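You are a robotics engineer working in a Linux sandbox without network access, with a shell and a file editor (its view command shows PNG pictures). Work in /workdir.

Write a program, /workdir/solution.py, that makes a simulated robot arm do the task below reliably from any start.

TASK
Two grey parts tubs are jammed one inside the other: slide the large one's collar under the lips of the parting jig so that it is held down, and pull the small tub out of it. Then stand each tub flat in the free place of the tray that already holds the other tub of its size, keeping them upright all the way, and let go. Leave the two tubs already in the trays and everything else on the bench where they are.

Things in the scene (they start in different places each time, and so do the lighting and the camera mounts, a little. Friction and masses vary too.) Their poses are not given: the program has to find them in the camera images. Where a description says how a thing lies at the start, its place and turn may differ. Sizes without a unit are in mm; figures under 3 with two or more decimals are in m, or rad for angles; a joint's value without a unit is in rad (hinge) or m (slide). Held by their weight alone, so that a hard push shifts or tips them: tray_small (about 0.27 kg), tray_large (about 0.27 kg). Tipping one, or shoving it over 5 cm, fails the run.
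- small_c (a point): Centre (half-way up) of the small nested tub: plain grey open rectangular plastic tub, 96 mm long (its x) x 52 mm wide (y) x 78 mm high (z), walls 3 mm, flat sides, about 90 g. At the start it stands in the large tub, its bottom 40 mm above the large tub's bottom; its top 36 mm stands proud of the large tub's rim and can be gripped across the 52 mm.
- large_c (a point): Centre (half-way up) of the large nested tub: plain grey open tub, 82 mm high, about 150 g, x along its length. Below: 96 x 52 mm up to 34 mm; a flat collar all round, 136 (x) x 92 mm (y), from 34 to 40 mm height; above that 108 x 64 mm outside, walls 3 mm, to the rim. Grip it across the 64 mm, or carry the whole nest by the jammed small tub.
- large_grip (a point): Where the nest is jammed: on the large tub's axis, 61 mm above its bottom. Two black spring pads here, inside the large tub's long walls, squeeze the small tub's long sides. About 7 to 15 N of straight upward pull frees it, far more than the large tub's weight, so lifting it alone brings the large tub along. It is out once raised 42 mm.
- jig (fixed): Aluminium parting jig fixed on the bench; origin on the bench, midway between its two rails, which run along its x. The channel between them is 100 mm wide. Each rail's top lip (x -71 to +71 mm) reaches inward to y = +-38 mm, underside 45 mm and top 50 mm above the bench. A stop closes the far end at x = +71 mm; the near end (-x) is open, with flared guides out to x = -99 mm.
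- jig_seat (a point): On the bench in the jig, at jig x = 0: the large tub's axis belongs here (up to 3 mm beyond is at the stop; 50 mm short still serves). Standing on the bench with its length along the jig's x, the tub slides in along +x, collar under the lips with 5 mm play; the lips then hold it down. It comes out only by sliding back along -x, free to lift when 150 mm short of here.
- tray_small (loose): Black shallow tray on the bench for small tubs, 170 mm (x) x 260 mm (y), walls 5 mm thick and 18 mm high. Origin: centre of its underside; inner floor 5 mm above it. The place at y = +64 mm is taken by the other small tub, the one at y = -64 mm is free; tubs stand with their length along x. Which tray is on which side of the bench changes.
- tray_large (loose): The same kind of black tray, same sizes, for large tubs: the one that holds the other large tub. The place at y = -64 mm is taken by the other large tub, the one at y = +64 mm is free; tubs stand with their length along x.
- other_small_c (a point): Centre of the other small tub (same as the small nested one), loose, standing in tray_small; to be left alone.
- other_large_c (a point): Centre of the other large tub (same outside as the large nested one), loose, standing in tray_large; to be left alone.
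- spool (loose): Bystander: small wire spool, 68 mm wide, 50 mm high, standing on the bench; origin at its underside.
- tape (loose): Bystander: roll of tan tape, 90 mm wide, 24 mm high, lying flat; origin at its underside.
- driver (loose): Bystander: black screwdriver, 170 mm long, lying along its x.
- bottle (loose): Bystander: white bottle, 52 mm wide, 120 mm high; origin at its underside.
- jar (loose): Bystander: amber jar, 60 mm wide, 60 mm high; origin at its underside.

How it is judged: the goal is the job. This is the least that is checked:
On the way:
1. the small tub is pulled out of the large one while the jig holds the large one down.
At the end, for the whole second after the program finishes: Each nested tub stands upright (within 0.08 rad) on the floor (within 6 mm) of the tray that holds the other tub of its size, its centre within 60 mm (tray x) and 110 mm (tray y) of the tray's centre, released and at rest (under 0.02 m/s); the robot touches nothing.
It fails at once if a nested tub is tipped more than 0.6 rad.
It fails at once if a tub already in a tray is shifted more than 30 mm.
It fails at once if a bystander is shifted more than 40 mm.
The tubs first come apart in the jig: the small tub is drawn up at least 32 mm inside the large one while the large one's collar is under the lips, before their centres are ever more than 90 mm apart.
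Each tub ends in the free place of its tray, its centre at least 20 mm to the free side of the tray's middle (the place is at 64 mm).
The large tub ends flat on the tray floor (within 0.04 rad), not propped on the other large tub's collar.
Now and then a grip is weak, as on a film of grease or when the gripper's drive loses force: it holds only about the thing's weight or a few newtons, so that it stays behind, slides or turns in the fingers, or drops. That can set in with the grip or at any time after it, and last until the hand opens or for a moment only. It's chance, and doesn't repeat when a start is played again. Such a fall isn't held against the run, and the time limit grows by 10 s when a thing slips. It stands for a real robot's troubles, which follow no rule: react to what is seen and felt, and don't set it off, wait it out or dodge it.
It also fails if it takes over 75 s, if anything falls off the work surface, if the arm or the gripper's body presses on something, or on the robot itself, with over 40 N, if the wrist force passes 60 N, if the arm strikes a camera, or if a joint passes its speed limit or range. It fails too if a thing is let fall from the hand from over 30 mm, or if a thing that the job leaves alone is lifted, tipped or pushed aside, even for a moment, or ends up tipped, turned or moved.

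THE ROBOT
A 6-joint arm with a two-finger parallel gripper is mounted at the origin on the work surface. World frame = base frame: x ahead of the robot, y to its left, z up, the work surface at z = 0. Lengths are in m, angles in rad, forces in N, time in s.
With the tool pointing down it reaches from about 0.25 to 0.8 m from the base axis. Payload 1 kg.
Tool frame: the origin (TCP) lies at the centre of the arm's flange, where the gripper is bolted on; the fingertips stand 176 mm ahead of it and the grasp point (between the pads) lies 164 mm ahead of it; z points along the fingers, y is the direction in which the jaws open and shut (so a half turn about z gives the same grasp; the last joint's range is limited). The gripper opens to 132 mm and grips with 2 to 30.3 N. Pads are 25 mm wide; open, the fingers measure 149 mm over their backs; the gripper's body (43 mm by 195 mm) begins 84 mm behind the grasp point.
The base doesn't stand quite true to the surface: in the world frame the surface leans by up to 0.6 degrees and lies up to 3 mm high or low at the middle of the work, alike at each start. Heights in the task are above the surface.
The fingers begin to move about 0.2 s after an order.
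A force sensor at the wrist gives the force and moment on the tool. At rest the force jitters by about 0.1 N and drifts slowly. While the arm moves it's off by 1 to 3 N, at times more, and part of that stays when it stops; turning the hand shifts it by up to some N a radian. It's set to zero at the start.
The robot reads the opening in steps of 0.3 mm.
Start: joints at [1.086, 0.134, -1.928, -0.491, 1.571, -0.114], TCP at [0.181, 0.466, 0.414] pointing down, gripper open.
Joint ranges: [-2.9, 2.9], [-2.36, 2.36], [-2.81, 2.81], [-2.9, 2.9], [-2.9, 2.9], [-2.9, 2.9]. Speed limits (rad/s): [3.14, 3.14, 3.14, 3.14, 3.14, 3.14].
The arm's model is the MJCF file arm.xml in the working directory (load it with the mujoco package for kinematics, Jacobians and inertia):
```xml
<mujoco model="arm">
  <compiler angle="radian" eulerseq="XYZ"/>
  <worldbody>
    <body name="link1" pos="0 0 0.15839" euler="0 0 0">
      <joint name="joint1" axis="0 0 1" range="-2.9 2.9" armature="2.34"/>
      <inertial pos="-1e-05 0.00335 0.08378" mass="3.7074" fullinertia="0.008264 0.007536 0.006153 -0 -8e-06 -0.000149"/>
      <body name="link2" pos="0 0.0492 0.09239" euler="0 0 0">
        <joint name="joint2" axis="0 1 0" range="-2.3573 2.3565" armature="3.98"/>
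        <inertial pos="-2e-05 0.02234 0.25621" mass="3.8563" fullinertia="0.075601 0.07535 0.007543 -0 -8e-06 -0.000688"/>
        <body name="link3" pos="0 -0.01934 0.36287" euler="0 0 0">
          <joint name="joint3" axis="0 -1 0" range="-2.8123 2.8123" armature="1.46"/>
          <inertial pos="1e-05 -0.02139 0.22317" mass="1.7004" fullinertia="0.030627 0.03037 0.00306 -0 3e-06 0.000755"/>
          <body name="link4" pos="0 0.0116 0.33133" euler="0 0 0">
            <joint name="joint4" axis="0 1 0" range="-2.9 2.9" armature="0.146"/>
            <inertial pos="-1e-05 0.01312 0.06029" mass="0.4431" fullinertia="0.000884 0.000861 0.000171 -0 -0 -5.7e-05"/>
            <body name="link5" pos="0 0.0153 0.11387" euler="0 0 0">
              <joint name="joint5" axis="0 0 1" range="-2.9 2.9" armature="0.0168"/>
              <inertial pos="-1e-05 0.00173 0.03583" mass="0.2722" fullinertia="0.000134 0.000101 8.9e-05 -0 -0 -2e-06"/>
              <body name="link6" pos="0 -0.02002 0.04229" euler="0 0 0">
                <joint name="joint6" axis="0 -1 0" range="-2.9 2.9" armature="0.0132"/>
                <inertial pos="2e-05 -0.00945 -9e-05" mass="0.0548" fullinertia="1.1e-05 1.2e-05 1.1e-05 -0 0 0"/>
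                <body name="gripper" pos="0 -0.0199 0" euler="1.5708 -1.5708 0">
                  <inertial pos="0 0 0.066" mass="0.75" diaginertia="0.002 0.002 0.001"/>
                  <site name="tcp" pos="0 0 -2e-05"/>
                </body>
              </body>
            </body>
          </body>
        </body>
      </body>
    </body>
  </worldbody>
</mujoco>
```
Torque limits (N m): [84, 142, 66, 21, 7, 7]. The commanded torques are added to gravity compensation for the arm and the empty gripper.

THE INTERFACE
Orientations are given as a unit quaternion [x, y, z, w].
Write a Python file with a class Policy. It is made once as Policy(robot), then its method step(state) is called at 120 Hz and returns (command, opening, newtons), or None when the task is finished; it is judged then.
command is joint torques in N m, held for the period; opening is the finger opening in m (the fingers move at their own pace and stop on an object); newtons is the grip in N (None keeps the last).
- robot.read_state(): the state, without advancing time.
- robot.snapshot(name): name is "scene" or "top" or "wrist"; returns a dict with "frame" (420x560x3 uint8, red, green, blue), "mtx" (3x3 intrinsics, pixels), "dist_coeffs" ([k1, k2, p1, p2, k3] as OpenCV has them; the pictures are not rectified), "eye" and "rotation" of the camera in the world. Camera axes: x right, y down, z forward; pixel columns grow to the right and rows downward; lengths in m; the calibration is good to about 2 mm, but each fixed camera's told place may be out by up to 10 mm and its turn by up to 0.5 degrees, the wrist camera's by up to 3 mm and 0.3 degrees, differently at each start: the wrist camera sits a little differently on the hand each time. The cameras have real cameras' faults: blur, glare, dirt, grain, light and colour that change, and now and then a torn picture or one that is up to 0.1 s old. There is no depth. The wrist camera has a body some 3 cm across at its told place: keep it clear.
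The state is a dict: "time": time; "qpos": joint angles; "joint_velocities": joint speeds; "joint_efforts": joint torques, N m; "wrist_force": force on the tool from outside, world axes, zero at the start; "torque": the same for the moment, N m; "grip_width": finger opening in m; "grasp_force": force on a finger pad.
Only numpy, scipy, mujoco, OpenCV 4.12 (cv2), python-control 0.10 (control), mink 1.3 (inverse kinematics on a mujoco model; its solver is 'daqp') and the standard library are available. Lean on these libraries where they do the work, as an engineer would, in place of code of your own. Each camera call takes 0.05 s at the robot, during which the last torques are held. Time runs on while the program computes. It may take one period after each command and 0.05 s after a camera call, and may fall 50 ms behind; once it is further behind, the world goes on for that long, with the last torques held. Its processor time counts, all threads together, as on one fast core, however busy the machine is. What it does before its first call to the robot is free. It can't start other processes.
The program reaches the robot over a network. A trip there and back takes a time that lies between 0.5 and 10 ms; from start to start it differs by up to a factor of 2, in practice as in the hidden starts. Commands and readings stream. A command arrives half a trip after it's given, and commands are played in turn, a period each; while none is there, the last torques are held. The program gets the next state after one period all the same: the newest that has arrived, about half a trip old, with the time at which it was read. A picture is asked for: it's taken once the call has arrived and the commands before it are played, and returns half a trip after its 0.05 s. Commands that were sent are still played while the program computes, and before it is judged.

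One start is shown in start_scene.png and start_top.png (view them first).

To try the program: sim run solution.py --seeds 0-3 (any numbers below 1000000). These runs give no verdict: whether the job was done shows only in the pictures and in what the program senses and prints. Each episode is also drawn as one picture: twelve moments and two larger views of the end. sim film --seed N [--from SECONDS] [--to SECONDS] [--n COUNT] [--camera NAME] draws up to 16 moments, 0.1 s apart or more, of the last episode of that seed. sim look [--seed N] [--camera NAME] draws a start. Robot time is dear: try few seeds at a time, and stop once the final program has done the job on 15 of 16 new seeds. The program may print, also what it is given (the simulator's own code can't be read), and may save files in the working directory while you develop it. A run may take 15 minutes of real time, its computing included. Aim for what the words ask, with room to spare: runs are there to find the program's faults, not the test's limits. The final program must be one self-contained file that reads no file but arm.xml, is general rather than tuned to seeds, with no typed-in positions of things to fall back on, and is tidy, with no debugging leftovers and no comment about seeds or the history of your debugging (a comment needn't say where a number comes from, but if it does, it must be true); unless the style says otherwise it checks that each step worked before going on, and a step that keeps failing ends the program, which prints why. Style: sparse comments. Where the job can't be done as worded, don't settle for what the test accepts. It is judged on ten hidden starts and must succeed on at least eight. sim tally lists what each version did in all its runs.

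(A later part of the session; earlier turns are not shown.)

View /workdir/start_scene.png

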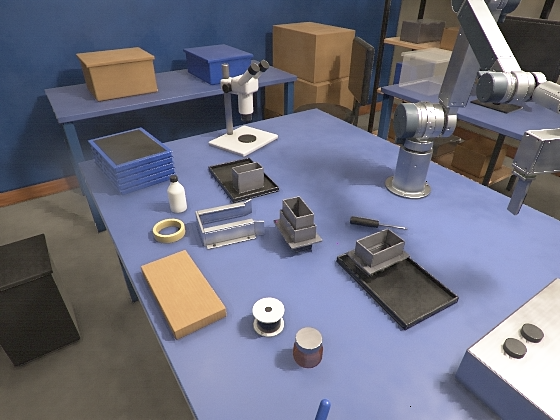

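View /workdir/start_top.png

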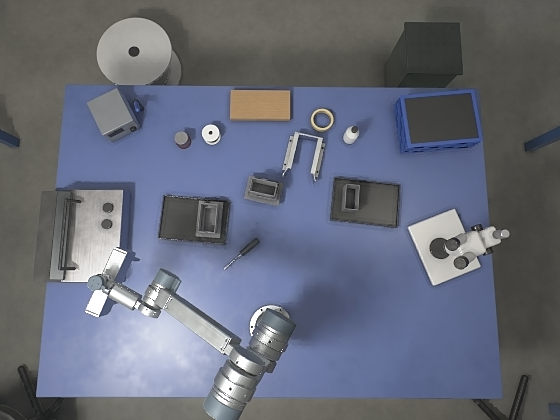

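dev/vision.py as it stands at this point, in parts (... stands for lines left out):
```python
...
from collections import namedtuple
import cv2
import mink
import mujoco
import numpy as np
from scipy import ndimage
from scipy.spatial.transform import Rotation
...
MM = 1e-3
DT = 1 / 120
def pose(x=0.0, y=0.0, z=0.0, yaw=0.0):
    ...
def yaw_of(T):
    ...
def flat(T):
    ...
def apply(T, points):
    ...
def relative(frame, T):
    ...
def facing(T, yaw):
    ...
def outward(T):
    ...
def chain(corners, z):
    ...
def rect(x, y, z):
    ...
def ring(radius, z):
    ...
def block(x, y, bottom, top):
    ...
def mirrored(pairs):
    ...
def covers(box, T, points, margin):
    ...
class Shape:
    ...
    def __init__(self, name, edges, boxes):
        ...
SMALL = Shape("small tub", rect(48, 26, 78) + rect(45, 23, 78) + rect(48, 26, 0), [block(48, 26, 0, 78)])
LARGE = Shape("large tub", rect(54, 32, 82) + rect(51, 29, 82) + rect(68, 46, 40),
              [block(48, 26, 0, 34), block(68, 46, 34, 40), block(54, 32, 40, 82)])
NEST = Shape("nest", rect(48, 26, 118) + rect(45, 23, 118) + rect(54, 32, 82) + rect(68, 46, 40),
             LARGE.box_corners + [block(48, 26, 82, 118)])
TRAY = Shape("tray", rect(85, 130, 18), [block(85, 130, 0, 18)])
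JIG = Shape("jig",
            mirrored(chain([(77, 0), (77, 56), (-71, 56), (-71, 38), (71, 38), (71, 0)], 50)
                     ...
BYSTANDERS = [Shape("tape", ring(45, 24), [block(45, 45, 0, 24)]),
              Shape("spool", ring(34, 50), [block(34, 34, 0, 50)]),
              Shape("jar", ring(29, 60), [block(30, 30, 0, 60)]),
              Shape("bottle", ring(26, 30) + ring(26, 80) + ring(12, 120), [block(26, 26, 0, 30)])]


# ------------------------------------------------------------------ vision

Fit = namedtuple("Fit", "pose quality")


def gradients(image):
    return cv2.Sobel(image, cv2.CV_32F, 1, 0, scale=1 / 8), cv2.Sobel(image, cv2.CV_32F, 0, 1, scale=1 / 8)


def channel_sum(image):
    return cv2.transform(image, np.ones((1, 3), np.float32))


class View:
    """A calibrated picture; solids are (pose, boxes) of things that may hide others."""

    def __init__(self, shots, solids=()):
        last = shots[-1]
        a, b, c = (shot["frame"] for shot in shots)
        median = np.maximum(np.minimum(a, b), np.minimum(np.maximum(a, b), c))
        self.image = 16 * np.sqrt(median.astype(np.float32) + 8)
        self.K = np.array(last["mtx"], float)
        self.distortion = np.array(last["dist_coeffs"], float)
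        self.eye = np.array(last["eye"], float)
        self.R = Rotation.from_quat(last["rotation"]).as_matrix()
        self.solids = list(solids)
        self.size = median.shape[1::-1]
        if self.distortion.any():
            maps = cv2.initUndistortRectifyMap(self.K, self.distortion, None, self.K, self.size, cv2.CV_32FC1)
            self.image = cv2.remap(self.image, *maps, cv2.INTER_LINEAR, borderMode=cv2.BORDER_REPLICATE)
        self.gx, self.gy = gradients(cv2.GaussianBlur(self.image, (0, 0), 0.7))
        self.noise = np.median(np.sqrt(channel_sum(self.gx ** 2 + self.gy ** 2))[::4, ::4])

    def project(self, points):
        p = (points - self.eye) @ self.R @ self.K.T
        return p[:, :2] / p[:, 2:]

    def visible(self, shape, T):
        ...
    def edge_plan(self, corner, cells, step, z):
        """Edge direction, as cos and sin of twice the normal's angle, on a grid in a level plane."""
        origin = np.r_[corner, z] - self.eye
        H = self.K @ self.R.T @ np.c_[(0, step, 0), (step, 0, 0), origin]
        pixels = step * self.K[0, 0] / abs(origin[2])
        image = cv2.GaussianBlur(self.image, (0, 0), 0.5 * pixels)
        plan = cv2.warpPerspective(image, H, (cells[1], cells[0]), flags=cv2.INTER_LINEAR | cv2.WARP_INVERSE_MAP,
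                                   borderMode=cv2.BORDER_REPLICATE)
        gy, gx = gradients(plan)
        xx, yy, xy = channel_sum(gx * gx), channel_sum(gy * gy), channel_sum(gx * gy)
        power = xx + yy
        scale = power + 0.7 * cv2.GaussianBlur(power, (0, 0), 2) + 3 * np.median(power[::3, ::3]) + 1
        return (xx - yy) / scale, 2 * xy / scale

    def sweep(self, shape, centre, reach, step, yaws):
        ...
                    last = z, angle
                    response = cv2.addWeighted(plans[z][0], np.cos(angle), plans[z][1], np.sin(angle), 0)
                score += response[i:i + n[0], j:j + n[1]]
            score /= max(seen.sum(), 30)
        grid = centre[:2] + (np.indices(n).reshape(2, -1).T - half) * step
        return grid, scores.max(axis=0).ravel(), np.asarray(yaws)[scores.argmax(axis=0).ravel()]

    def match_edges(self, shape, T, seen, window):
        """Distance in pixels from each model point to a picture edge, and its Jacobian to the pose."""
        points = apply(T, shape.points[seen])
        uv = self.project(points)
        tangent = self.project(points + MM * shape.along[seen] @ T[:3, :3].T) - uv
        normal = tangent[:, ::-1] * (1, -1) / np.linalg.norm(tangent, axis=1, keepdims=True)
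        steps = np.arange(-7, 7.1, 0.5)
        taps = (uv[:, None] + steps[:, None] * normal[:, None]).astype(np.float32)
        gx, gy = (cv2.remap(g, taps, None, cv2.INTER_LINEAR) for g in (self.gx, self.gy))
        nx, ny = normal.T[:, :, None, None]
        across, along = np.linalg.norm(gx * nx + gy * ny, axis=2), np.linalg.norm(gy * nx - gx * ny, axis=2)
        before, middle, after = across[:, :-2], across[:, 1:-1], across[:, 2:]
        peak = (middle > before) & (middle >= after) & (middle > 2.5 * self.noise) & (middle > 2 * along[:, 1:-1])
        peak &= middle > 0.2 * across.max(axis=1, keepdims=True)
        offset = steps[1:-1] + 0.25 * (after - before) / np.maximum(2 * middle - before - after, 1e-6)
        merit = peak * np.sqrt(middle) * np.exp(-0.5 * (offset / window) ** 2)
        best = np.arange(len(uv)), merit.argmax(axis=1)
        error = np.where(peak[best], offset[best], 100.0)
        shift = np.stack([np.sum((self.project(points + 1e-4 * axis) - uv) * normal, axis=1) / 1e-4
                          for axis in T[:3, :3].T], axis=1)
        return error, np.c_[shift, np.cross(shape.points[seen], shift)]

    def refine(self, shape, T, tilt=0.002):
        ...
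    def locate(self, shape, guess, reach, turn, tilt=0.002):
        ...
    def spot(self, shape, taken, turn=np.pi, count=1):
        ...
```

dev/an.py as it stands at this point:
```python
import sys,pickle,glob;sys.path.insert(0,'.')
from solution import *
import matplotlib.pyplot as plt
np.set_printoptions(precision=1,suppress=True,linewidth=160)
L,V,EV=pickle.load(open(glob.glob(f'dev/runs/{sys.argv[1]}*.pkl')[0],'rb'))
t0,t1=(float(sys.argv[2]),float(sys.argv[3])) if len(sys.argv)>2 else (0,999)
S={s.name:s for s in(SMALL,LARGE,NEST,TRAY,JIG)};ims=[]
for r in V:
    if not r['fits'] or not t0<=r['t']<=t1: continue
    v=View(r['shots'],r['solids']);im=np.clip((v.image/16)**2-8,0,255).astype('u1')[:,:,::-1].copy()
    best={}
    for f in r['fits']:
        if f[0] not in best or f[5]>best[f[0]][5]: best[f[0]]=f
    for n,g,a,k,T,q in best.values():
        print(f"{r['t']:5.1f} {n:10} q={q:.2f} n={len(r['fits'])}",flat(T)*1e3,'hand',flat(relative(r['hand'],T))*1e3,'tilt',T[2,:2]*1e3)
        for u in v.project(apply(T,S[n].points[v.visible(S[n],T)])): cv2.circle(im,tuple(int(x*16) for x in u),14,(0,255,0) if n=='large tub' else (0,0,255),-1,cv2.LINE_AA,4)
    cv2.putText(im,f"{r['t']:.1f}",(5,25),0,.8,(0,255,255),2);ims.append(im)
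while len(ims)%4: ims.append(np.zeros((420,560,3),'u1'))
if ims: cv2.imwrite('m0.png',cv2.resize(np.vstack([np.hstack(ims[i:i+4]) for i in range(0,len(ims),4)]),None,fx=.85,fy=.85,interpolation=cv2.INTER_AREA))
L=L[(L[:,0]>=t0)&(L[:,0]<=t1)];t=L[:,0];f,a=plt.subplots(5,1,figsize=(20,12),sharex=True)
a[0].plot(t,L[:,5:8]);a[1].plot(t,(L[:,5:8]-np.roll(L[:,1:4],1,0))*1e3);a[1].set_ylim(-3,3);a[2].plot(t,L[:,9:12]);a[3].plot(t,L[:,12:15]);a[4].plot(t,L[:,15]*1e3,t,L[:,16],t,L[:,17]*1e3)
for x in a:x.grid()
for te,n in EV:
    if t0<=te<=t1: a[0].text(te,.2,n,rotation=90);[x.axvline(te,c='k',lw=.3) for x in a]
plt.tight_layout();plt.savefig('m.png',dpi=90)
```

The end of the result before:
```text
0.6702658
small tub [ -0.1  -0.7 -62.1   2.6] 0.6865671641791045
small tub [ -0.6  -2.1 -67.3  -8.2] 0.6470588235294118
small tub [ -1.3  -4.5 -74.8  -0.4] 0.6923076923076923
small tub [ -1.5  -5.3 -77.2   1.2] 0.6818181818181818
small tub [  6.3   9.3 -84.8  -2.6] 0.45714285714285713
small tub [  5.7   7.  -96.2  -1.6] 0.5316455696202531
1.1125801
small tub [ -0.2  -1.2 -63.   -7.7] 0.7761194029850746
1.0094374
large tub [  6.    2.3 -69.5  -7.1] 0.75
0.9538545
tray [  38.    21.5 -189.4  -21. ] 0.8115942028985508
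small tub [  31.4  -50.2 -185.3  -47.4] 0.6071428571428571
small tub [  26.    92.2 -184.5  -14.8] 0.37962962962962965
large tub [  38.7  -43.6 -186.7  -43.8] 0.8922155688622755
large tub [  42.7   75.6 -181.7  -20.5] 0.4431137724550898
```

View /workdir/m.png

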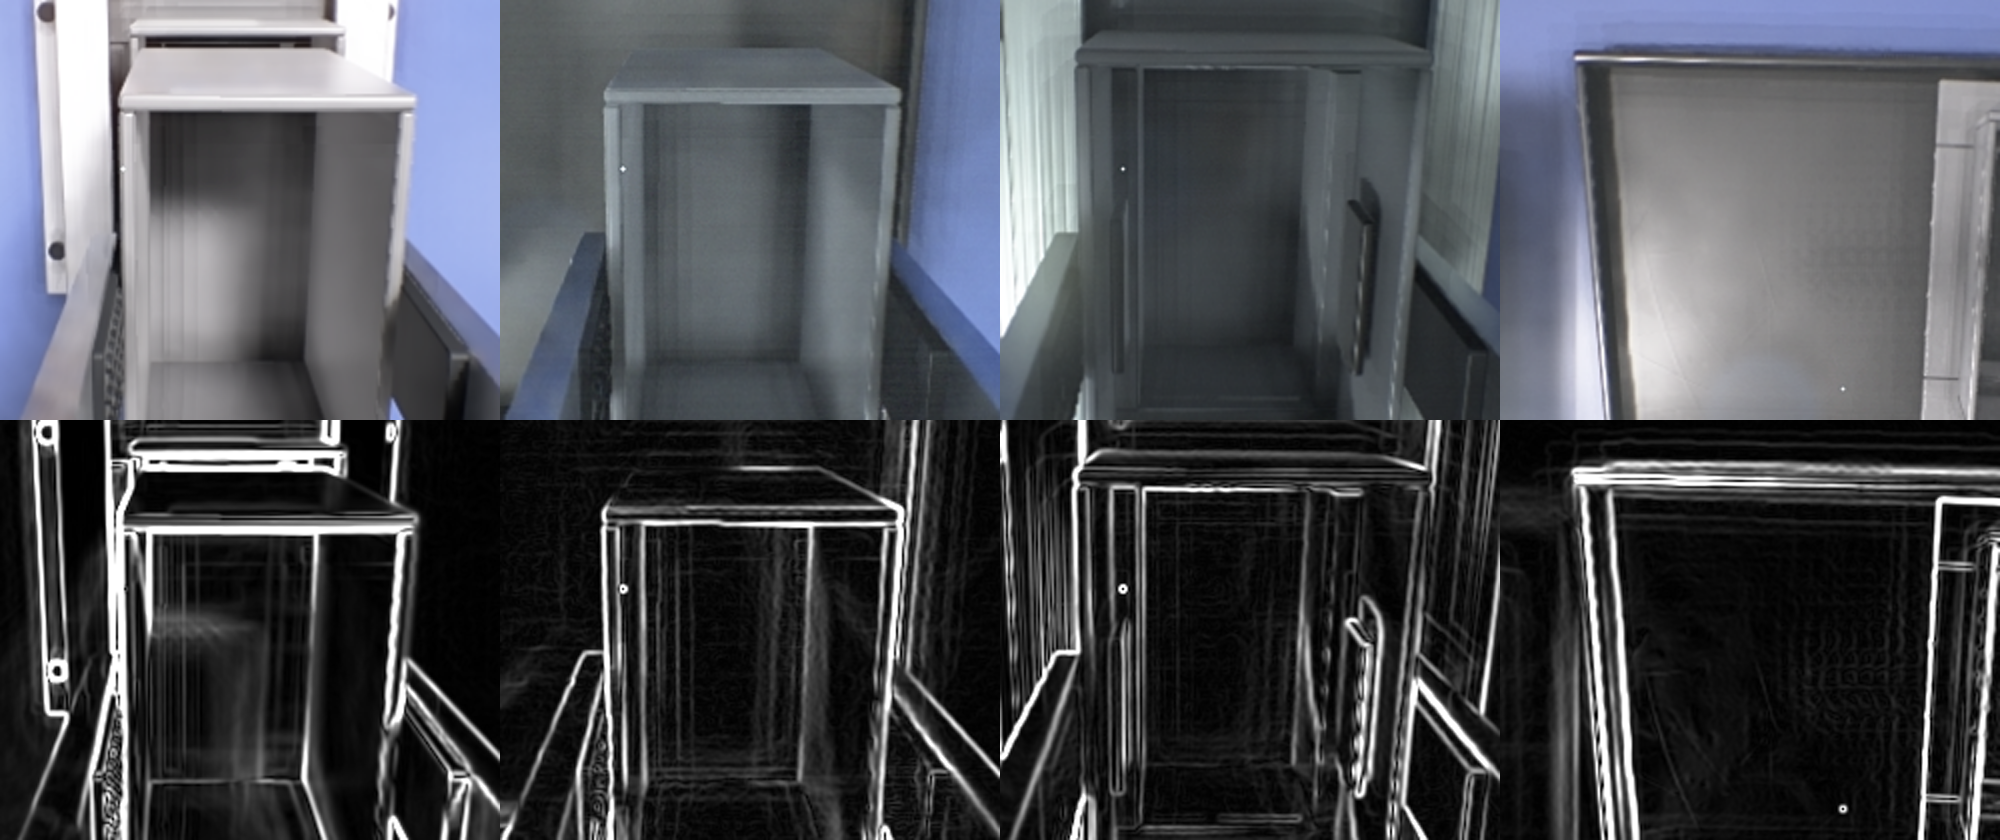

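```bash
cd /workdir; python - <<'E'
s=open('dev/vision.py').read()
a=s.index("    def match_edges");b=s.index("    def spot(")
s=s[:a]+'''    def outline(self, shape, T, seen):
        """Pixels and unit normals of the model's edge points, for one pose or a stack of them."""
        turn, shift = np.swapaxes(T[..., :3, :3], -1, -2), T[..., None, :3, 3]
        uv = self.project(shape.points[seen] @ turn + shift)
        tangent = self.project((shape.points + MM * shape.along)[seen] @ turn + shift) - uv
        return uv, tangent[..., ::-1] * (1, -1) / np.linalg.norm(tangent, axis=-1, keepdims=True)

    def match_edges(self, shape, T, seen, window):
        """For each model point: pixels to a picture edge, that edge's worth, and the Jacobian to the pose."""
        uv, normal = self.outline(shape, T, seen)
        steps = np.arange(-7, 7.1, 0.5)
        taps = (uv[:, None] + steps[:, None] * normal[:, None]).astype(np.float32)
        gx, gy = (cv2.remap(g, taps, None, cv2.INTER_LINEAR) for g in (self.gx, self.gy))
        nx, ny = normal.T[:, :, None, None]
        across, along = np.linalg.norm(gx * nx + gy * ny, axis=2), np.linalg.norm(gy * nx - gx * ny, axis=2)
        before, middle, after = across[:, :-2], across[:, 1:-1], across[:, 2:]
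        peak = (middle > before) & (middle >= after) & (middle > 2 * along[:, 1:-1])
        worth = peak * middle ** 2 / (middle ** 2 + self.faint ** 2 + 0.04 * across.max(axis=1, keepdims=True) ** 2)
        offset = steps[1:-1] + 0.25 * (after - before) / np.maximum(2 * middle - before - after, 1e-6)
        best = np.arange(len(uv)), np.argmax(worth * np.exp(-0.5 * (offset / window) ** 2), axis=1)
        points = apply(T, shape.points[seen])
        shift = np.stack([np.sum((self.project(points + 1e-4 * axis) - uv) * normal, axis=1) / 1e-4
                          for axis in T[:3, :3].T], axis=1)
        return offset[best].clip(-9, 9), worth[best], np.c_[shift, np.cross(shape.points[seen], shift)]

    def refine(self, shape, T, spread):
        """Gauss-Newton edge fit; spread is the play allowed in x, y, z, roll, pitch and yaw."""
        seen = self.visible(shape, T)
        if seen.sum() < 20:
            return Fit(T, 0.0)
        prior = 1 / np.square(spread)
        total = np.zeros(6)
        for window in (3, 2.5, 2, 1.5, 1.5, 1.5):
            error, worth, J = self.match_edges(shape, T, seen, window)
            weight = worth * np.clip(1 - (error / (2 * window)) ** 2, 0, 1) ** 2
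            step = np.linalg.solve(J.T * weight @ J + np.diag(prior), J.T * weight @ error - prior * total)
            total += step
            change = pose(*step[:3])
            change[:3, :3] = Rotation.from_rotvec(step[3:]).as_matrix()
            T = T @ change
        return Fit(T, np.mean(worth * np.exp(-0.5 * ((error - J @ step) / 1.5) ** 2)))

    def locate(self, shape, guess, reach, turn):
        """Fit a standing shape within reach (m) and turn (rad) of guess."""
        step = MM if reach < 20 * MM else 2 * MM
        count = int(np.ceil(turn * shape.radius / (1.5 * step)))
        yaws = yaw_of(guess) + np.linspace(-turn, turn, 2 * count + 1)
        grid, score, yaw = self.sweep(shape, guess[:3, 3], reach, step, yaws)
        fits = []
        for _ in range(6):
            i = score.argmax()
            fits.append(self.refine(shape, pose(*grid[i], guess[2, 3], yaw[i]), STANDING))
            score[np.linalg.norm(grid - grid[i], axis=1) < 2.4 * MM] = -1
        return best(fits)

    def locate_held(self, shape, hand, expected):
        """Fit a gripped tub, which can only have slid along the pads or turned between them."""
        steady = self.refine(shape, hand @ expected, GRIPPED)
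        dx, dz, pitch = np.meshgrid(np.arange(-16, 17, 2) * MM, np.arange(-21, 13, 3) * MM, np.arange(-10, 11) * 0.035)
        slips = np.tile(np.eye(4), (dx.size, 1, 1))
        slips[:, :3, :3] = Rotation.from_euler("y", pitch.reshape(-1, 1)).as_matrix()
        slips[:, 0, 3], slips[:, 2, 3] = dx.ravel(), dz.ravel()
        poses = hand @ slips @ expected
        uv, normal = self.outline(shape, poses, self.visible(shape, hand @ expected))
        cosine, sine = (cv2.remap(cv2.GaussianBlur(field, (0, 0), 1), uv.astype(np.float32), None, cv2.INTER_LINEAR)
                        for field in edge_field(self.gx, self.gy, self.faint ** 2))
        nx, ny = normal[..., 0], normal[..., 1]
        score = np.mean(cosine * (nx * nx - ny * ny) + sine * 2 * nx * ny, axis=1)
        slipped = best(self.refine(shape, T, GRIPPED) for T in poses[np.argsort(-score)[:8]])
        return slipped if slipped.quality > 1.15 * steady.quality else steady

'''+s[b:]
s=s.replace('''        gy, gx = gradients(plan)
        xx, yy, xy = channel_sum(gx * gx), channel_sum(gy * gy), channel_sum(gx * gy)
        power = xx + yy
        scale = power + 0.7 * cv2.GaussianBlur(power, (0, 0), 2) + 3 * np.median(power[::3, ::3]) + 1
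        return (xx - yy) / scale, 2 * xy / scale
''','''        return edge_field(*gradients(plan)[::-1], floor)
''')
s=s.replace('''        """Edge direction, as cos and sin of twice the normal's angle, on a grid in a level plane."""''','''        """The edge field on a grid in a level plane."""''')
s=s.replace("        plan = cv2.warpP","        floor = 1 + (self.faint * pixels) ** 2 / 4\n        plan = cv2.warpP")
s=s.replace('''class View:''','''def edge_field(gx, gy, floor):
    """Cosine and sine of twice the edge normal's angle, fading where the edge is faint."""
    xx, yy, xy = channel_sum(gx * gx), channel_sum(gy * gy), channel_sum(gx * gy)
    power = xx + yy
    scale = power + 0.7 * cv2.GaussianBlur(power, (0, 0), 2) + max(3 * np.median(power[::3, ::3]), floor)
    return (xx - yy) / scale, 2 * xy / scale


def best(fits):
    return max(fits, key=lambda fit: fit.quality)


class View:''')
s=s.replace('''Fit = namedtuple("Fit", "pose quality")
''','''Fit = namedtuple("Fit", "pose quality")
STANDING = (0.02, 0.02, 0.002, 0.002, 0.002, 0.2)
GRIPPED = (0.01, 0.0002, 0.005, 0.001, 0.03, 0.002)
''')
s=s.replace("self.noise = np.median(np.sqrt(channel_sum(self.gx ** 2 + self.gy ** 2))[::4, ::4])","self.faint = 1.5 + 1.5 * np.median(np.sqrt(channel_sum(self.gx ** 2 + self.gy ** 2))[::4, ::4])")
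s=s.replace("return p[:, :2] / p[:, 2:]","return p[..., :2] / p[..., 2:]")
s=s.replace("best = np.arange(len(uv)), np","pick = np.arange(len(uv)), np").replace("offset[best].clip(-9, 9), worth[best]","offset[pick].clip(-9, 9), worth[pick]")
s=s.replace("def outline(self","def silhouette(self").replace("self.outline(","self.silhouette(")
open('dev/vision.py','w').write(s)
E
cat > dev/replay.py <<'E'
import sys,pickle,glob,time;sys.path.insert(0,'dev')
from vision import *
np.set_printoptions(precision=1,suppress=True,linewidth=160)
S={s.name:s for s in(SMALL,LARGE,NEST,TRAY,JIG)};GH={NEST:.102,SMALL:.062,LARGE:.07}
for run in sys.argv[1:]:
    L,V,EV=pickle.load(open(glob.glob(f'dev/runs/{run}_*.pkl')[0],'rb'));yb=None;print('run',run)
    for r in V:
        if not r['fits']: continue
        v=View(r['shots'],r['solids']);H=r['hand'];t=time.time()
        if 'tilt' in r['fits'][0][3]:
            sh=S[r['fits'][0][0]]
            if yb is None:
                f=v.locate(sh,H@pose(z=-GH[sh]),.006,.02);yb=flat(relative(H,f.pose));print('  cal',yb*1e3,round(f.quality,2))
            f=v.locate_held(sh,H,pose(0,yb[1],-GH[sh],yb[3]));R=relative(H,f.pose)
            g=v.locate_held(sh,H,pose(.007,yb[1],-GH[sh]+.011,yb[3]));g0=v.refine(sh,H@pose(.007,yb[1],-GH[sh]+.011,yb[3]),GRIPPED)
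            print(f"  {r['t']:.1f} HELD {sh.name:10}{f.quality:.2f}",flat(R)*1e3,round(R[2,0],3),'| wrong guess',flat(relative(H,g.pose))*1e3,round(g.quality,2),round(g0.quality,2),round(time.time()-t,2))
        else:
            o=''
            for n,g,a,k,T,q in r['fits']:
                f=v.locate(S[n],g,*a);o+=f" {n} {f.quality:.2f}"+(f" {flat(f.pose)*1e3}" if len(r['fits'])<3 or f.quality>.55 else '')
            print(f"  {r['t']:.1f}",o)
E
python dev/replay.py 0 1 2 3 4
```

```text
run 0
  2.6  tray 0.78 [470.1 225.5  -3.5 -18.1] small tub 0.58 [479.1 174.9   0.6 -67.6] small tub 0.28 large tub 0.83 [468.5 160.7   3.2 -63. ] large tub 0.39
  4.5  tray 0.75 [ 569.5 -287.1   -1.   111.5] small tub 0.31 small tub 0.85 [ 547.9 -218.6    5.3   85.8] large tub 0.39 large tub 0.54
  5.9  jig 0.84 [625.8 -36.1  -0.7 126.3]
  7.8  nest 0.65 [  432.4   -86.5    -0.8 -1507.3]
  10.7  nest 0.66 [ 428.3  -87.5   -0.9 1634.1]
  cal [  -0.2    1.5 -103.    -3.5] 0.61
  14.6 HELD nest      0.60 [  -0.7    1.7 -102.6   -3.7] -0.011 | wrong guess [  -0.7    1.6 -102.6   -3.7] 0.61 0.33 0.24
  16.2 HELD nest      0.62 [  -0.4    1.6 -102.7   -3.1] -0.007 | wrong guess [  -0.5    1.6 -102.7   -3.2] 0.63 0.34 0.19
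  18.5 HELD nest      0.65 [  -0.5    1.8 -102.5   -3.3] -0.009 | wrong guess [  14.3    1.8 -103.    -3.3] 0.61 0.52 0.18
  20.0 HELD small tub 0.67 [ -0.3   2.  -62.3  -2.2] -0.01 | wrong guess [  0.4   1.5 -54.7  -2.8] 0.62 0.49 0.12
  22.2 HELD small tub 0.70 [ -0.2   1.9 -62.   -2.7] -0.011 | wrong guess [  0.5   1.4 -54.4  -4.1] 0.7 0.5 0.12
  24.7  small tub 0.79 [ 576.3 -347.4    7.   117.4]
  26.1  large tub 0.69 [623.3 -37.8   0.1 146.3]
  28.2 HELD large tub 0.68 [  1.1   1.9 -70.1  -3.4] 0.006 | wrong guess [  1.    1.8 -70.1  -2.6] 0.68 0.49 0.15
  30.5 HELD large tub 0.68 [  1.    1.7 -70.6  -3.6] 0.006 | wrong guess [  1.    1.7 -70.7  -3.6] 0.68 0.42 0.17
  33.7 HELD large tub 0.77 [  1.    1.7 -70.4  -4.1] 0.005 | wrong guess [  1.    1.7 -70.4  -4.1] 0.78 0.48 0.17
  36.3  large tub 0.82 [467.3 290.1   2.4 -22.9]
run 1
  2.7  tray 0.64 [ 411.4  218.9   -0.5 -111.5] small tub 0.30 small tub 0.84 [414.6 280.8   1.3 -83.1] large tub 0.39 large tub 0.56 [ 407.9  286.1    3.4 -100. ]
  4.9  tray 0.74 [ 542.9 -424.6   -1.6  -87.6] small tub 0.64 [ 536.8 -485.7    1.5  -69.6] small tub 0.38 large tub 0.81 [ 530.3 -490.2    5.7  -66.6] large tub 0.46
  6.6  jig 0.86 [610.8  14.6  -2.4 242. ]
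  8.0  nest 0.62 [ 418.5  -84.    -2.9 1144.2]
  8.8  nest 0.59 [ 418.5  -84.    -3.3 1147. ] nest 0.61 [ 418.5  -84.    -2.9 1145.2]
  cal [   0.1   -1.1 -101.2   -1.7] 0.72
  12.4 HELD nest      0.74 [  -0.4   -1.1 -100.8   -1.7] -0.01 | wrong guess [  -0.5   -1.1 -100.8   -1.6] 0.75 0.53 0.24
  13.8 HELD nest      0.76 [  -0.1   -1.1 -100.8   -1.2] -0.007 | wrong guess [  -0.1   -1.1 -100.8   -1.2] 0.76 0.53 0.19
  16.1 HELD nest      0.77 [   0.2   -1.1 -101.1   -1. ] -0.004 | wrong guess [   0.2   -1.1 -101.1   -1. ] 0.77 0.6 0.17
  17.5 HELD small tub 0.74 [  0.2  -1.1 -60.8  -1.6] -0.007 | wrong guess [  0.3  -1.1 -60.7  -1.5] 0.73 0.45 0.13
  19.3 HELD small tub 0.73 [  0.4  -1.  -61.   -1.5] -0.002 | wrong guess [  0.4  -1.  -60.9  -1.6] 0.72 0.49 0.12
  22.0  small tub 0.78 [405.1 161.8   2.2 -99.6]
  23.3  large tub 0.78 [608.5  11.8  -0.9 249.4]
  25.4 HELD large tub 0.75 [  0.4  -0.9 -70.9  -1.7] 0.001 | wrong guess [ -1.8  -0.9 -69.4  -2.4] 0.68 0.48 0.14
  27.7 HELD large tub 0.75 [  0.3  -1.1 -71.1  -3. ] 0.001 | wrong guess [  0.3  -1.1 -71.   -2.8] 0.74 0.48 0.15
  30.3 HELD large tub 0.75 [  0.4  -1.1 -70.6  -4.1] 0.0 | wrong guess [  0.3  -1.1 -70.5  -4.1] 0.75 0.46 0.15
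  32.8  large tub 0.80 [ 548.5 -361.9    5.1  -82.4]
run 2
  2.6  tray 0.76 [622.2 290.7  -2.4 -33.5] small tub 0.31 small tub 0.83 [ 614.5  357.5    4.2 -100.2] large tub 0.35 large tub 0.47
  4.9  tray 0.76 [ 443.8 -360.7   -2.1   24.7] small tub 0.60 [ 454.5 -414.5   -0.6   35.6] small tub 0.28 large tub 0.80 [ 447.5 -419.2    8.3   32.6] large tub 0.39
  6.4  jig 0.87 [ 657.  -164.3    1.7 -170.5]
  7.7  nest 0.68 [517.4 -25.3   0.8 645.8]
  8.5  nest 0.69 [517.5 -25.4   1.3 646.1]
  cal [   0.     0.1 -102.7   -4.7] 0.74
  11.9 HELD nest      0.74 [   0.2    0.2 -102.8   -4.7] 0.003 | wrong guess [  -1.5    0.2 -101.7   -5.7] 0.66 0.47 0.2
  13.5 HELD nest      0.73 [   0.2    0.2 -102.7   -4.7] 0.004 | wrong guess [   0.2    0.2 -102.7   -4.7] 0.74 0.47 0.17
  15.7 HELD nest      0.75 [   0.1    0.3 -102.8   -4.4] 0.003 | wrong guess [   9.3    0.3 -103.5   -4.3] 0.73 0.57 0.15
  17.2 HELD small tub 0.76 [ -0.    0.3 -63.   -5.5] 0.002 | wrong guess [  2.5   0.3 -63.3  -5.3] 0.71 0.5 0.11
  20.2 HELD small tub 0.73 [ -0.1   0.3 -62.5  -4.7] 0.001 | wrong guess [ -0.1   0.3 -62.6  -4.9] 0.74 0.49 0.12
  22.7  small tub 0.79 [620.1 229.6   5.3 -23.7]
  24.2  large tub 0.75 [ 654.2 -161.3    3.  -163.3]
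  26.4 HELD large tub 0.75 [  0.9   0.4 -70.2  -3.1] 0.013 | wrong guess [  9.3   0.4 -71.3  -3.4] 0.67 0.56 0.14
  28.6 HELD large tub 0.73 [  0.8   0.3 -70.5  -2.9] 0.011 | wrong guess [  0.8   0.3 -70.5  -2.8] 0.73 0.46 0.15
  30.5 HELD large tub 0.76 [  0.3   0.4 -70.1  -3.7] 0.005 | wrong guess [  4.8   0.4 -70.6  -3.8] 0.68 0.57 0.15
  32.8  large tub 0.83 [ 442.4 -297.2    7.4   30.1]
run 3
  2.7  tray 0.74 [439.4 324.9  -0.7 -94.4] small tub 0.41 small tub 0.83 [ 448.8  387.7    3.9 -163.2] large tub 0.44 large tub 0.54
  4.8  tray 0.81 [ 448.7 -296.2    2.2  -64.9] small tub 0.64 [ 455.3 -357.     2.2  -72.3] small tub 0.39 large tub 0.79 [ 447.7 -361.     8.3  -64.5] large tub 0.46
  6.7  jig 0.79 [ 671.2  109.5    1.  -242.3]
  7.9  nest 0.68 [  556.8   -40.1     1.6 -1011.2]
  8.7  nest 0.69 [  556.8   -40.2     1.7 -1011.5]
  cal [   0.2   -0.6 -101.9    1.3] 0.62
  12.6 HELD nest      0.64 [   0.8   -0.6 -102.3    0.9] 0.011 | wrong guess [  -1.5   -0.7 -100.8    1. ] 0.67 0.47 0.19
  14.3 HELD nest      0.65 [   0.5   -0.6 -102.2    1.1] 0.009 | wrong guess [  -1.6   -0.6 -100.7    1. ] 0.68 0.5 0.16
  16.6 HELD nest      0.66 [   0.4   -0.6 -102.1    1.2] 0.008 | wrong guess [   7.9   -0.6 -101.8    1.9] 0.6 0.47 0.15
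  18.2 HELD small tub 0.68 [  0.   -0.6 -62.    1. ] 0.008 | wrong guess [  3.4  -0.7 -62.5   2.2] 0.68 0.37 0.11
  19.0 HELD small tub 0.68 [  0.   -0.6 -62.1   0.5] 0.008 | wrong guess [ -0.   -0.7 -62.    0.7] 0.67 0.44 0.12
  21.1 HELD small tub 0.67 [ -0.   -0.7 -62.2   1. ] 0.007 | wrong guess [  0.   -0.7 -62.2   1. ] 0.67 0.44 0.11
  25.3  small tub 0.76 [436.1 267.3   4.1 -69.9]
  26.6  large tub 0.82 [ 666.5  107.9    1.3 -241.4]
  28.7 HELD large tub 0.75 [  0.4  -0.6 -69.6   1.5] 0.008 | wrong guess [ -1.9  -0.6 -68.1   0.8] 0.71 0.52 0.13
  31.0 HELD large tub 0.74 [  0.9  -0.7 -72.4   0.7] 0.008 | wrong guess [  0.9  -0.7 -72.5   0.6] 0.73 0.37 0.14
  33.9 HELD large tub 0.76 [  1.3  -0.6 -74.5   0.9] 0.012 | wrong guess [  1.3  -0.6 -74.5   0.9] 0.76 0.49 0.15
  36.4  large tub 0.81 [ 452.5 -232.6    7.1  -66.7]
run 4
  2.5  tray 0.75 [476.  369.1   0.6 100.8] small tub 0.56 [477.2 304.5   4.6  73.5] small tub 0.38 large tub 0.80 [483.7 312.    3.2  76.9] large tub 0.40
  4.8  tray 0.85 [ 559.2 -357.7   -5.3   67.3] small tub 0.39 small tub 0.86 [ 555.2 -291.8    6.2   -9.9] large tub 0.40 large tub 0.48
  6.3  jig 0.87 [ 539.2  -98.4   -0.3 -110.5]
  7.5  nest 0.73 [ 506.7  108.1   -0.8 -811.1]
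  8.3  nest 0.70 [ 506.7  108.2   -1.2 -809.9]
  cal [  -0.4   -1.2 -101.5   -0.1] 0.68
  12.3 HELD nest      0.68 [   0.2   -1.3 -101.9    0.4] 0.009 | wrong guess [   0.2   -1.3 -101.9    0.4] 0.69 0.52 0.2
  13.8 HELD nest      0.72 [   0.3   -1.3 -101.8    0.4] 0.01 | wrong guess [   0.3   -1.3 -101.8    0.5] 0.73 0.55 0.16
  16.0 HELD nest      0.77 [   0.3   -1.3 -102.    -0.4] 0.009 | wrong guess [   0.2   -1.3 -101.9   -0.2] 0.77 0.63 0.15
  17.5 HELD small tub 0.78 [ -0.2  -1.4 -62.   -0.7] 0.008 | wrong guess [ -0.2  -1.4 -62.   -0.9] 0.79 0.45 0.11
  20.3 HELD small tub 0.69 [ -0.2  -1.4 -62.3  -0.7] 0.011 | wrong guess [-12.5  -1.5 -56.4   0.1] 0.74 0.51 0.11
  22.6  small tub 0.67 [ 561.9 -420.9    2.3   69.5] small tub 0.67 [ 560.  -421.3    5.7   62.9]
  23.6  small tub 0.80 [ 563.7 -421.     7.9   67.5]
  26.4 HELD small tub 0.70 [ -0.   -1.3 -63.1  -0.5] 0.008 | wrong guess [-10.5  -1.4 -58.9  -0.7] 0.73 0.47 0.11
  28.6  small tub 0.67 [ 564.3 -421.1    3.    68.5] small tub 0.67 [ 564.3 -421.     3.2   68.9]
  29.7  small tub 0.79 [ 563.7 -421.2    7.8   66.8]
  32.5 HELD small tub 0.69 [  0.   -1.3 -62.7  -0.9] 0.009 | wrong guess [  0.7  -1.6 -55.7  -1.6] 0.73 0.5 0.11
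  34.7  small tub 0.65 [ 564.5 -419.6    2.6   69.8] small tub 0.79 [ 563.7 -419.8    7.4   69.2]
  35.7  small tub 0.80 [ 563.8 -419.8    7.8   70.4]
  38.5 HELD small tub 0.72 [ -0.1  -1.3 -62.5  -0.8] 0.008 | wrong guess [  0.6  -1.6 -55.8  -1.7] 0.74 0.5 0.11
  40.7  small tub 0.67 [ 564.3 -419.1    2.9   73.4] small tub 0.80 [ 563.5 -419.3    7.3   71.8]
```

```bash
cd /workdir; python dev/an.py 3_ 27 37 >/dev/null
```

View /workdir/m.png

View /workdir/m0.png

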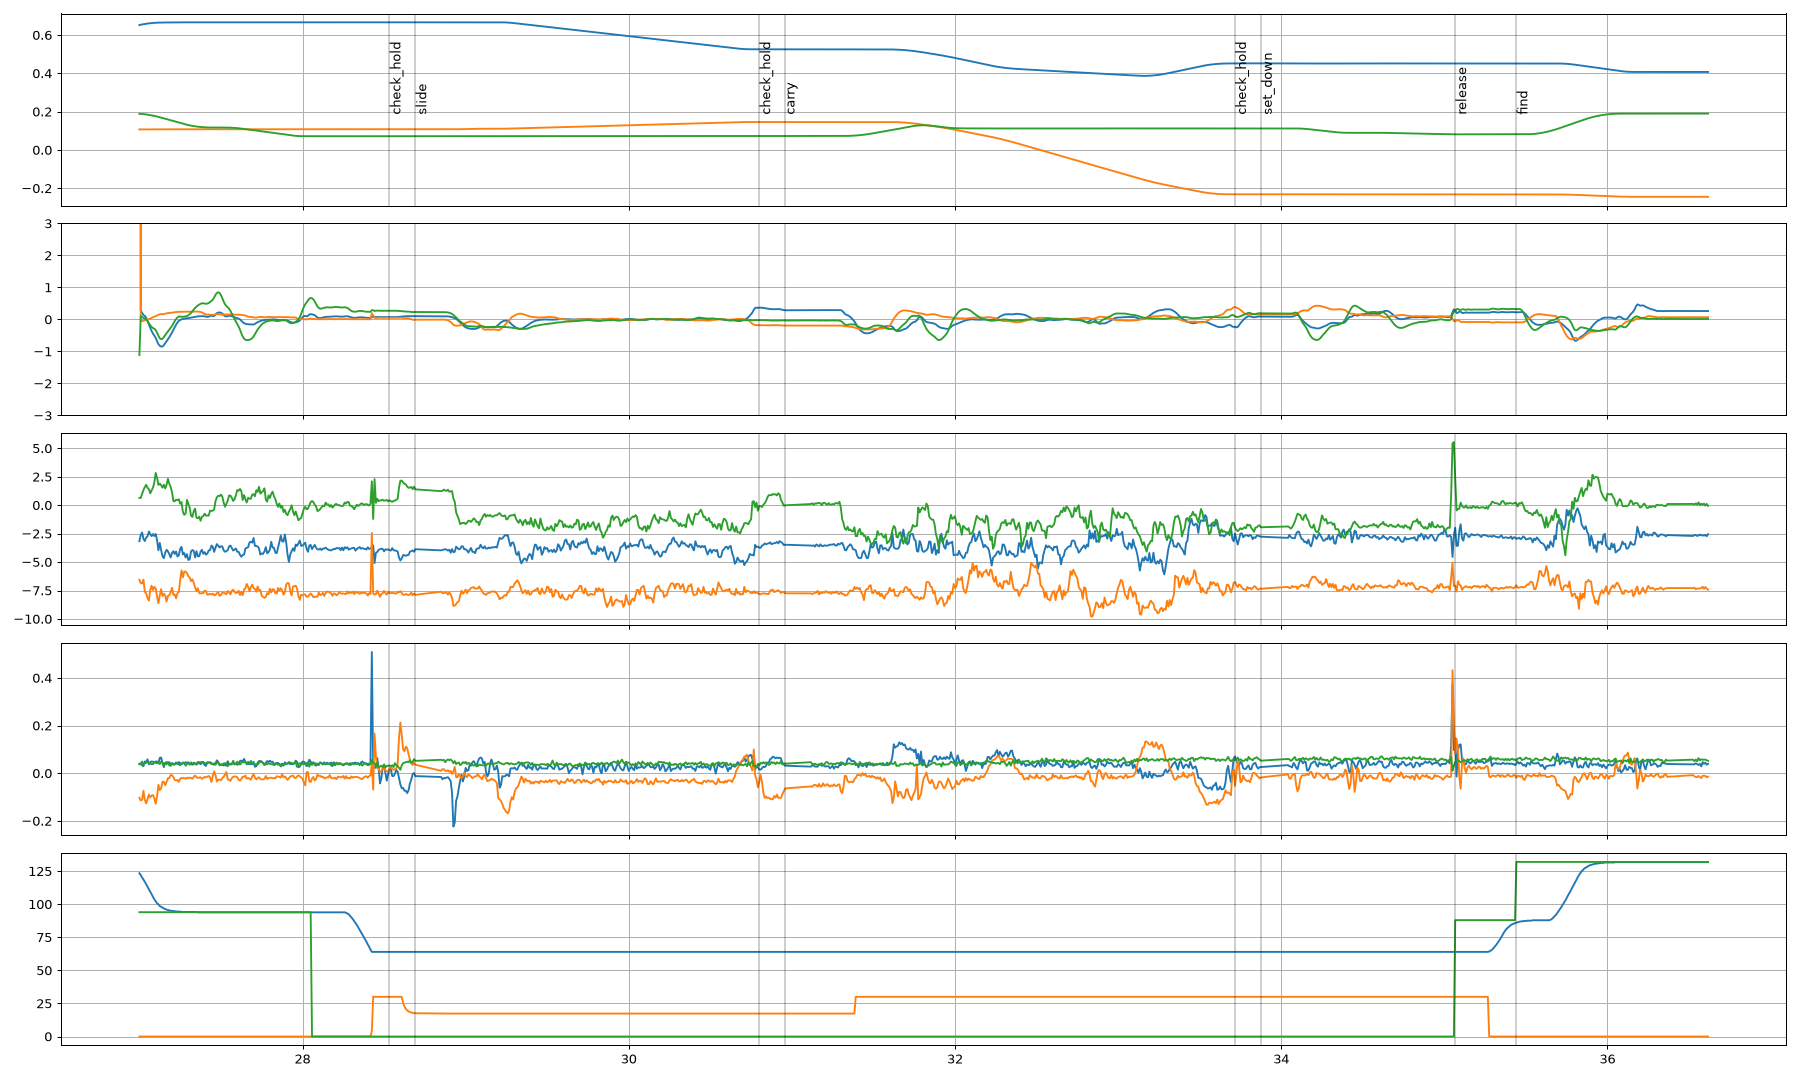

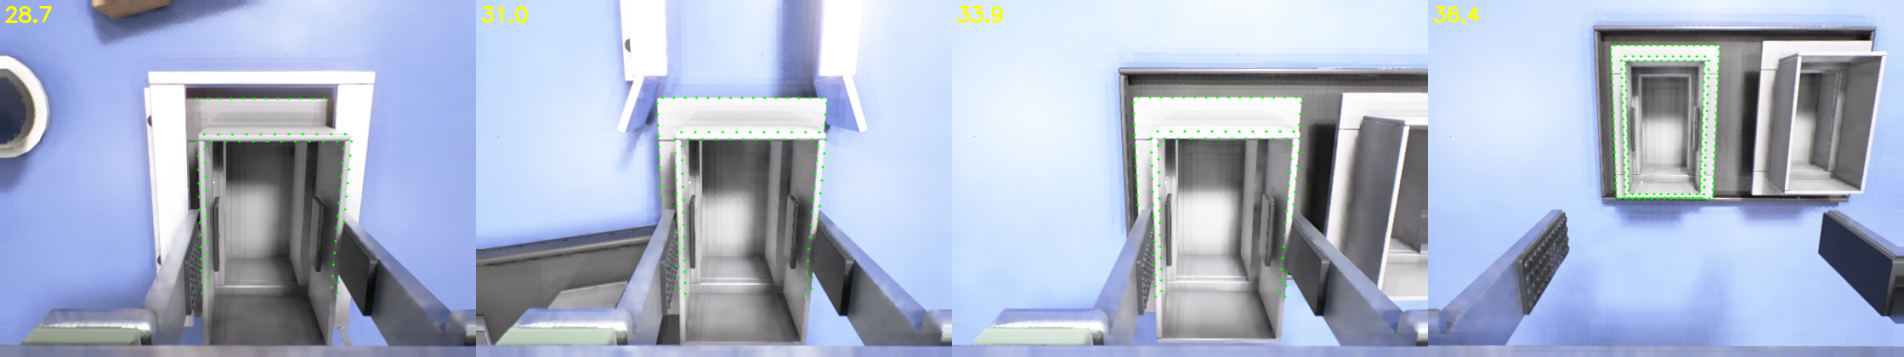

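```bash
cd /workdir; cat > dev/lane.py <<'E'
import sys,pickle;sys.path.insert(0,'dev')
from vision import *
P,L=pickle.load(open('dev/data/probe.pkl','rb'))
cv2.imwrite('m.png',np.hstack([cv2.resize(P[0]['frame'][160:320,20:180,::-1],None,fx=5,fy=5),cv2.resize(P[1]['frame'][260:420,400:560,::-1],None,fx=5,fy=5)]))
for s in range(1,61):
    p=dict(P[0]);p['frame']=cv2.imread(f'dev/top/{s}.png')[:,:,::-1].copy();v=View([p]*3)
    tr=v.spot(TRAY,[],count=3);tk=[(TRAY,x.pose) for x in tr[:2]];j=v.spot(JIG,tk,2*np.pi,2);n=v.spot(NEST,tk+[(JIG,j[0].pose)],count=2)
    pts=apply(j[0].pose@pose(-.15),SMALL.points)
    d=min(m for m in range(0,300,2) if any(covers(TRAY.bounds,T,pts,m*MM).any() for _,T in tk) or m==298)
    print(s,d,np.round([tr[1].quality,tr[2].quality,j[0].quality,j[1].quality,n[0].quality,n[1].quality],2),[flat(T)[:2].round(2).tolist() for _,T in tk])
E
python dev/lane.py | sort -k2 -n
```

View /workdir/m.png

```text
21 0 [0.57 0.4  0.41 0.34 0.37 0.3 ] [[0.6, -0.26], [0.4, 0.27]]
23 10 [0.62 0.39 0.5  0.34 0.41 0.29] [[0.47, 0.34], [0.45, -0.27]]
30 10 [0.63 0.41 0.61 0.38 0.42 0.3 ] [[0.45, 0.26], [0.46, -0.3]]
16 54 [0.57 0.43 0.53 0.31 0.35 0.25] [[0.49, -0.31], [0.46, 0.37]]
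40 54 [0.65 0.44 0.62 0.34 0.45 0.26] [[0.43, -0.34], [0.57, 0.31]]
17 58 [0.56 0.44 0.58 0.32 0.43 0.27] [[0.42, -0.36], [0.63, 0.29]]
46 70 [0.61 0.43 0.54 0.4  0.36 0.25] [[0.51, 0.32], [0.59, -0.23]]
11 72 [0.58 0.37 0.37 0.35 0.42 0.27] [[0.4, 0.22], [0.53, -0.42]]
5 72 [0.54 0.44 0.5  0.35 0.44 0.27] [[0.38, -0.26], [0.6, 0.4]]
12 74 [0.56 0.38 0.55 0.34 0.41 0.26] [[0.45, 0.42], [0.57, -0.26]]
1 80 [0.61 0.39 0.62 0.31 0.42 0.24] [[0.46, 0.24], [0.55, -0.27]]
2 80 [0.53 0.3  0.54 0.33 0.37 0.24] [[0.45, -0.24], [0.57, 0.38]]
14 84 [0.57 0.36 0.52 0.34 0.44 0.29] [[0.55, -0.18], [0.61, 0.41]]
20 86 [0.61 0.42 0.53 0.41 0.34 0.28] [[0.58, 0.36], [0.53, -0.36]]
31 86 [0.55 0.33 0.48 0.28 0.46 0.26] [[0.43, -0.32], [0.57, 0.33]]
3 88 [0.57 0.39 0.55 0.33 0.38 0.25] [[0.49, -0.37], [0.49, 0.37]]
34 88 [0.56 0.46 0.52 0.34 0.33 0.27] [[0.42, 0.31], [0.41, -0.21]]
39 90 [0.59 0.41 0.47 0.34 0.39 0.29] [[0.53, -0.4], [0.51, 0.27]]
47 90 [0.55 0.43 0.54 0.35 0.44 0.3 ] [[0.54, 0.31], [0.48, -0.26]]
51 90 [0.63 0.39 0.6  0.36 0.42 0.26] [[0.45, 0.27], [0.49, -0.34]]
10 92 [0.52 0.39 0.53 0.31 0.39 0.26] [[0.5, -0.36], [0.58, 0.4]]
28 92 [0.58 0.5  0.56 0.34 0.41 0.4 ] [[0.84, 0.05], [0.55, 0.28]]
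49 94 [0.57 0.51 0.47 0.36 0.39 0.27] [[0.6, 0.23], [0.59, -0.31]]
44 96 [0.53 0.39 0.5  0.33 0.45 0.26] [[0.53, -0.31], [0.41, 0.35]]
22 100 [0.56 0.54 0.54 0.34 0.39 0.29] [[0.54, -0.36], [0.55, 0.37]]
26 104 [0.6  0.39 0.56 0.31 0.39 0.26] [[0.42, -0.32], [0.64, 0.35]]
43 104 [0.53 0.5  0.56 0.35 0.45 0.25] [[0.53, -0.31], [0.6, 0.42]]
19 106 [0.63 0.49 0.53 0.35 0.37 0.3 ] [[0.4, 0.41], [0.36, -0.26]]
42 106 [0.58 0.45 0.54 0.35 0.39 0.31] [[0.49, -0.26], [0.55, 0.37]]
29 112 [0.56 0.44 0.55 0.34 0.4  0.26] [[0.43, -0.34], [0.56, 0.31]]
48 112 [0.6  0.38 0.62 0.32 0.42 0.3 ] [[0.56, 0.35], [0.45, -0.32]]
54 114 [0.6  0.45 0.46 0.32 0.31 0.24] [[0.4, 0.34], [0.63, -0.32]]
56 116 [0.57 0.45 0.48 0.29 0.31 0.23] [[0.51, -0.38], [0.53, 0.41]]
18 118 [0.56 0.36 0.43 0.33 0.35 0.26] [[0.52, 0.38], [0.6, -0.29]]
24 118 [0.52 0.41 0.62 0.34 0.43 0.27] [[0.57, -0.34], [0.53, 0.35]]
33 122 [0.56 0.44 0.53 0.34 0.36 0.26] [[0.57, 0.38], [0.52, -0.38]]
37 122 [0.64 0.41 0.56 0.37 0.43 0.26] [[0.55, 0.23], [0.49, -0.4]]
6 122 [0.49 0.37 0.55 0.27 0.29 0.24] [[0.47, -0.21], [0.58, 0.35]]
8 122 [0.56 0.43 0.56 0.36 0.41 0.27] [[0.5, -0.38], [0.41, 0.35]]
7 124 [0.61 0.55 0.51 0.36 0.41 0.27] [[0.55, -0.35], [0.52, 0.37]]
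9 124 [0.49 0.32 0.38 0.28 0.33 0.2 ] [[0.55, -0.33], [0.46, 0.38]]
15 128 [0.56 0.41 0.44 0.34 0.42 0.3 ] [[0.46, -0.34], [0.44, 0.33]]
58 128 [0.56 0.36 0.45 0.33 0.39 0.25] [[0.58, 0.34], [0.43, -0.39]]
45 136 [0.55 0.43 0.56 0.33 0.41 0.23] [[0.59, 0.38], [0.51, -0.37]]
59 140 [0.58 0.53 0.52 0.4  0.41 0.29] [[0.37, -0.3], [0.42, 0.37]]
52 146 [0.61 0.42 0.6  0.37 0.43 0.32] [[0.53, -0.32], [0.59, 0.38]]
25 148 [0.53 0.45 0.47 0.31 0.37 0.29] [[0.46, -0.25], [0.52, 0.39]]
13 152 [0.5  0.34 0.57 0.28 0.33 0.25] [[0.49, -0.32], [0.53, 0.34]]
38 152 [0.56 0.4  0.53 0.35 0.4  0.26] [[0.42, 0.23], [0.51, -0.43]]
27 154 [0.61 0.4  0.44 0.38 0.4  0.3 ] [[0.52, -0.4], [0.6, 0.27]]
35 156 [0.54 0.44 0.57 0.37 0.47 0.26] [[0.5, 0.37], [0.49, -0.35]]
41 158 [0.58 0.35 0.38 0.32 0.45 0.28] [[0.52, -0.29], [0.61, 0.39]]
57 160 [0.58 0.38 0.55 0.29 0.3  0.25] [[0.52, 0.38], [0.54, -0.36]]
36 162 [0.52 0.49 0.49 0.37 0.39 0.3 ] [[0.62, -0.25], [0.52, 0.42]]
4 162 [0.6  0.36 0.49 0.34 0.38 0.26] [[0.49, -0.41], [0.53, 0.33]]
50 164 [0.56 0.49 0.58 0.34 0.42 0.28] [[0.52, 0.36], [0.49, -0.37]]
55 166 [0.57 0.41 0.52 0.3  0.34 0.25] [[0.52, -0.29], [0.52, 0.36]]
32 172 [0.56 0.38 0.54 0.33 0.42 0.3 ] [[0.5, -0.36], [0.55, 0.4]]
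60 174 [0.61 0.4  0.57 0.34 0.43 0.29] [[0.52, -0.39], [0.53, 0.3]]
53 216 [0.56 0.39 0.55 0.35 0.44 0.32] [[0.52, -0.36], [0.52, 0.42]]
```

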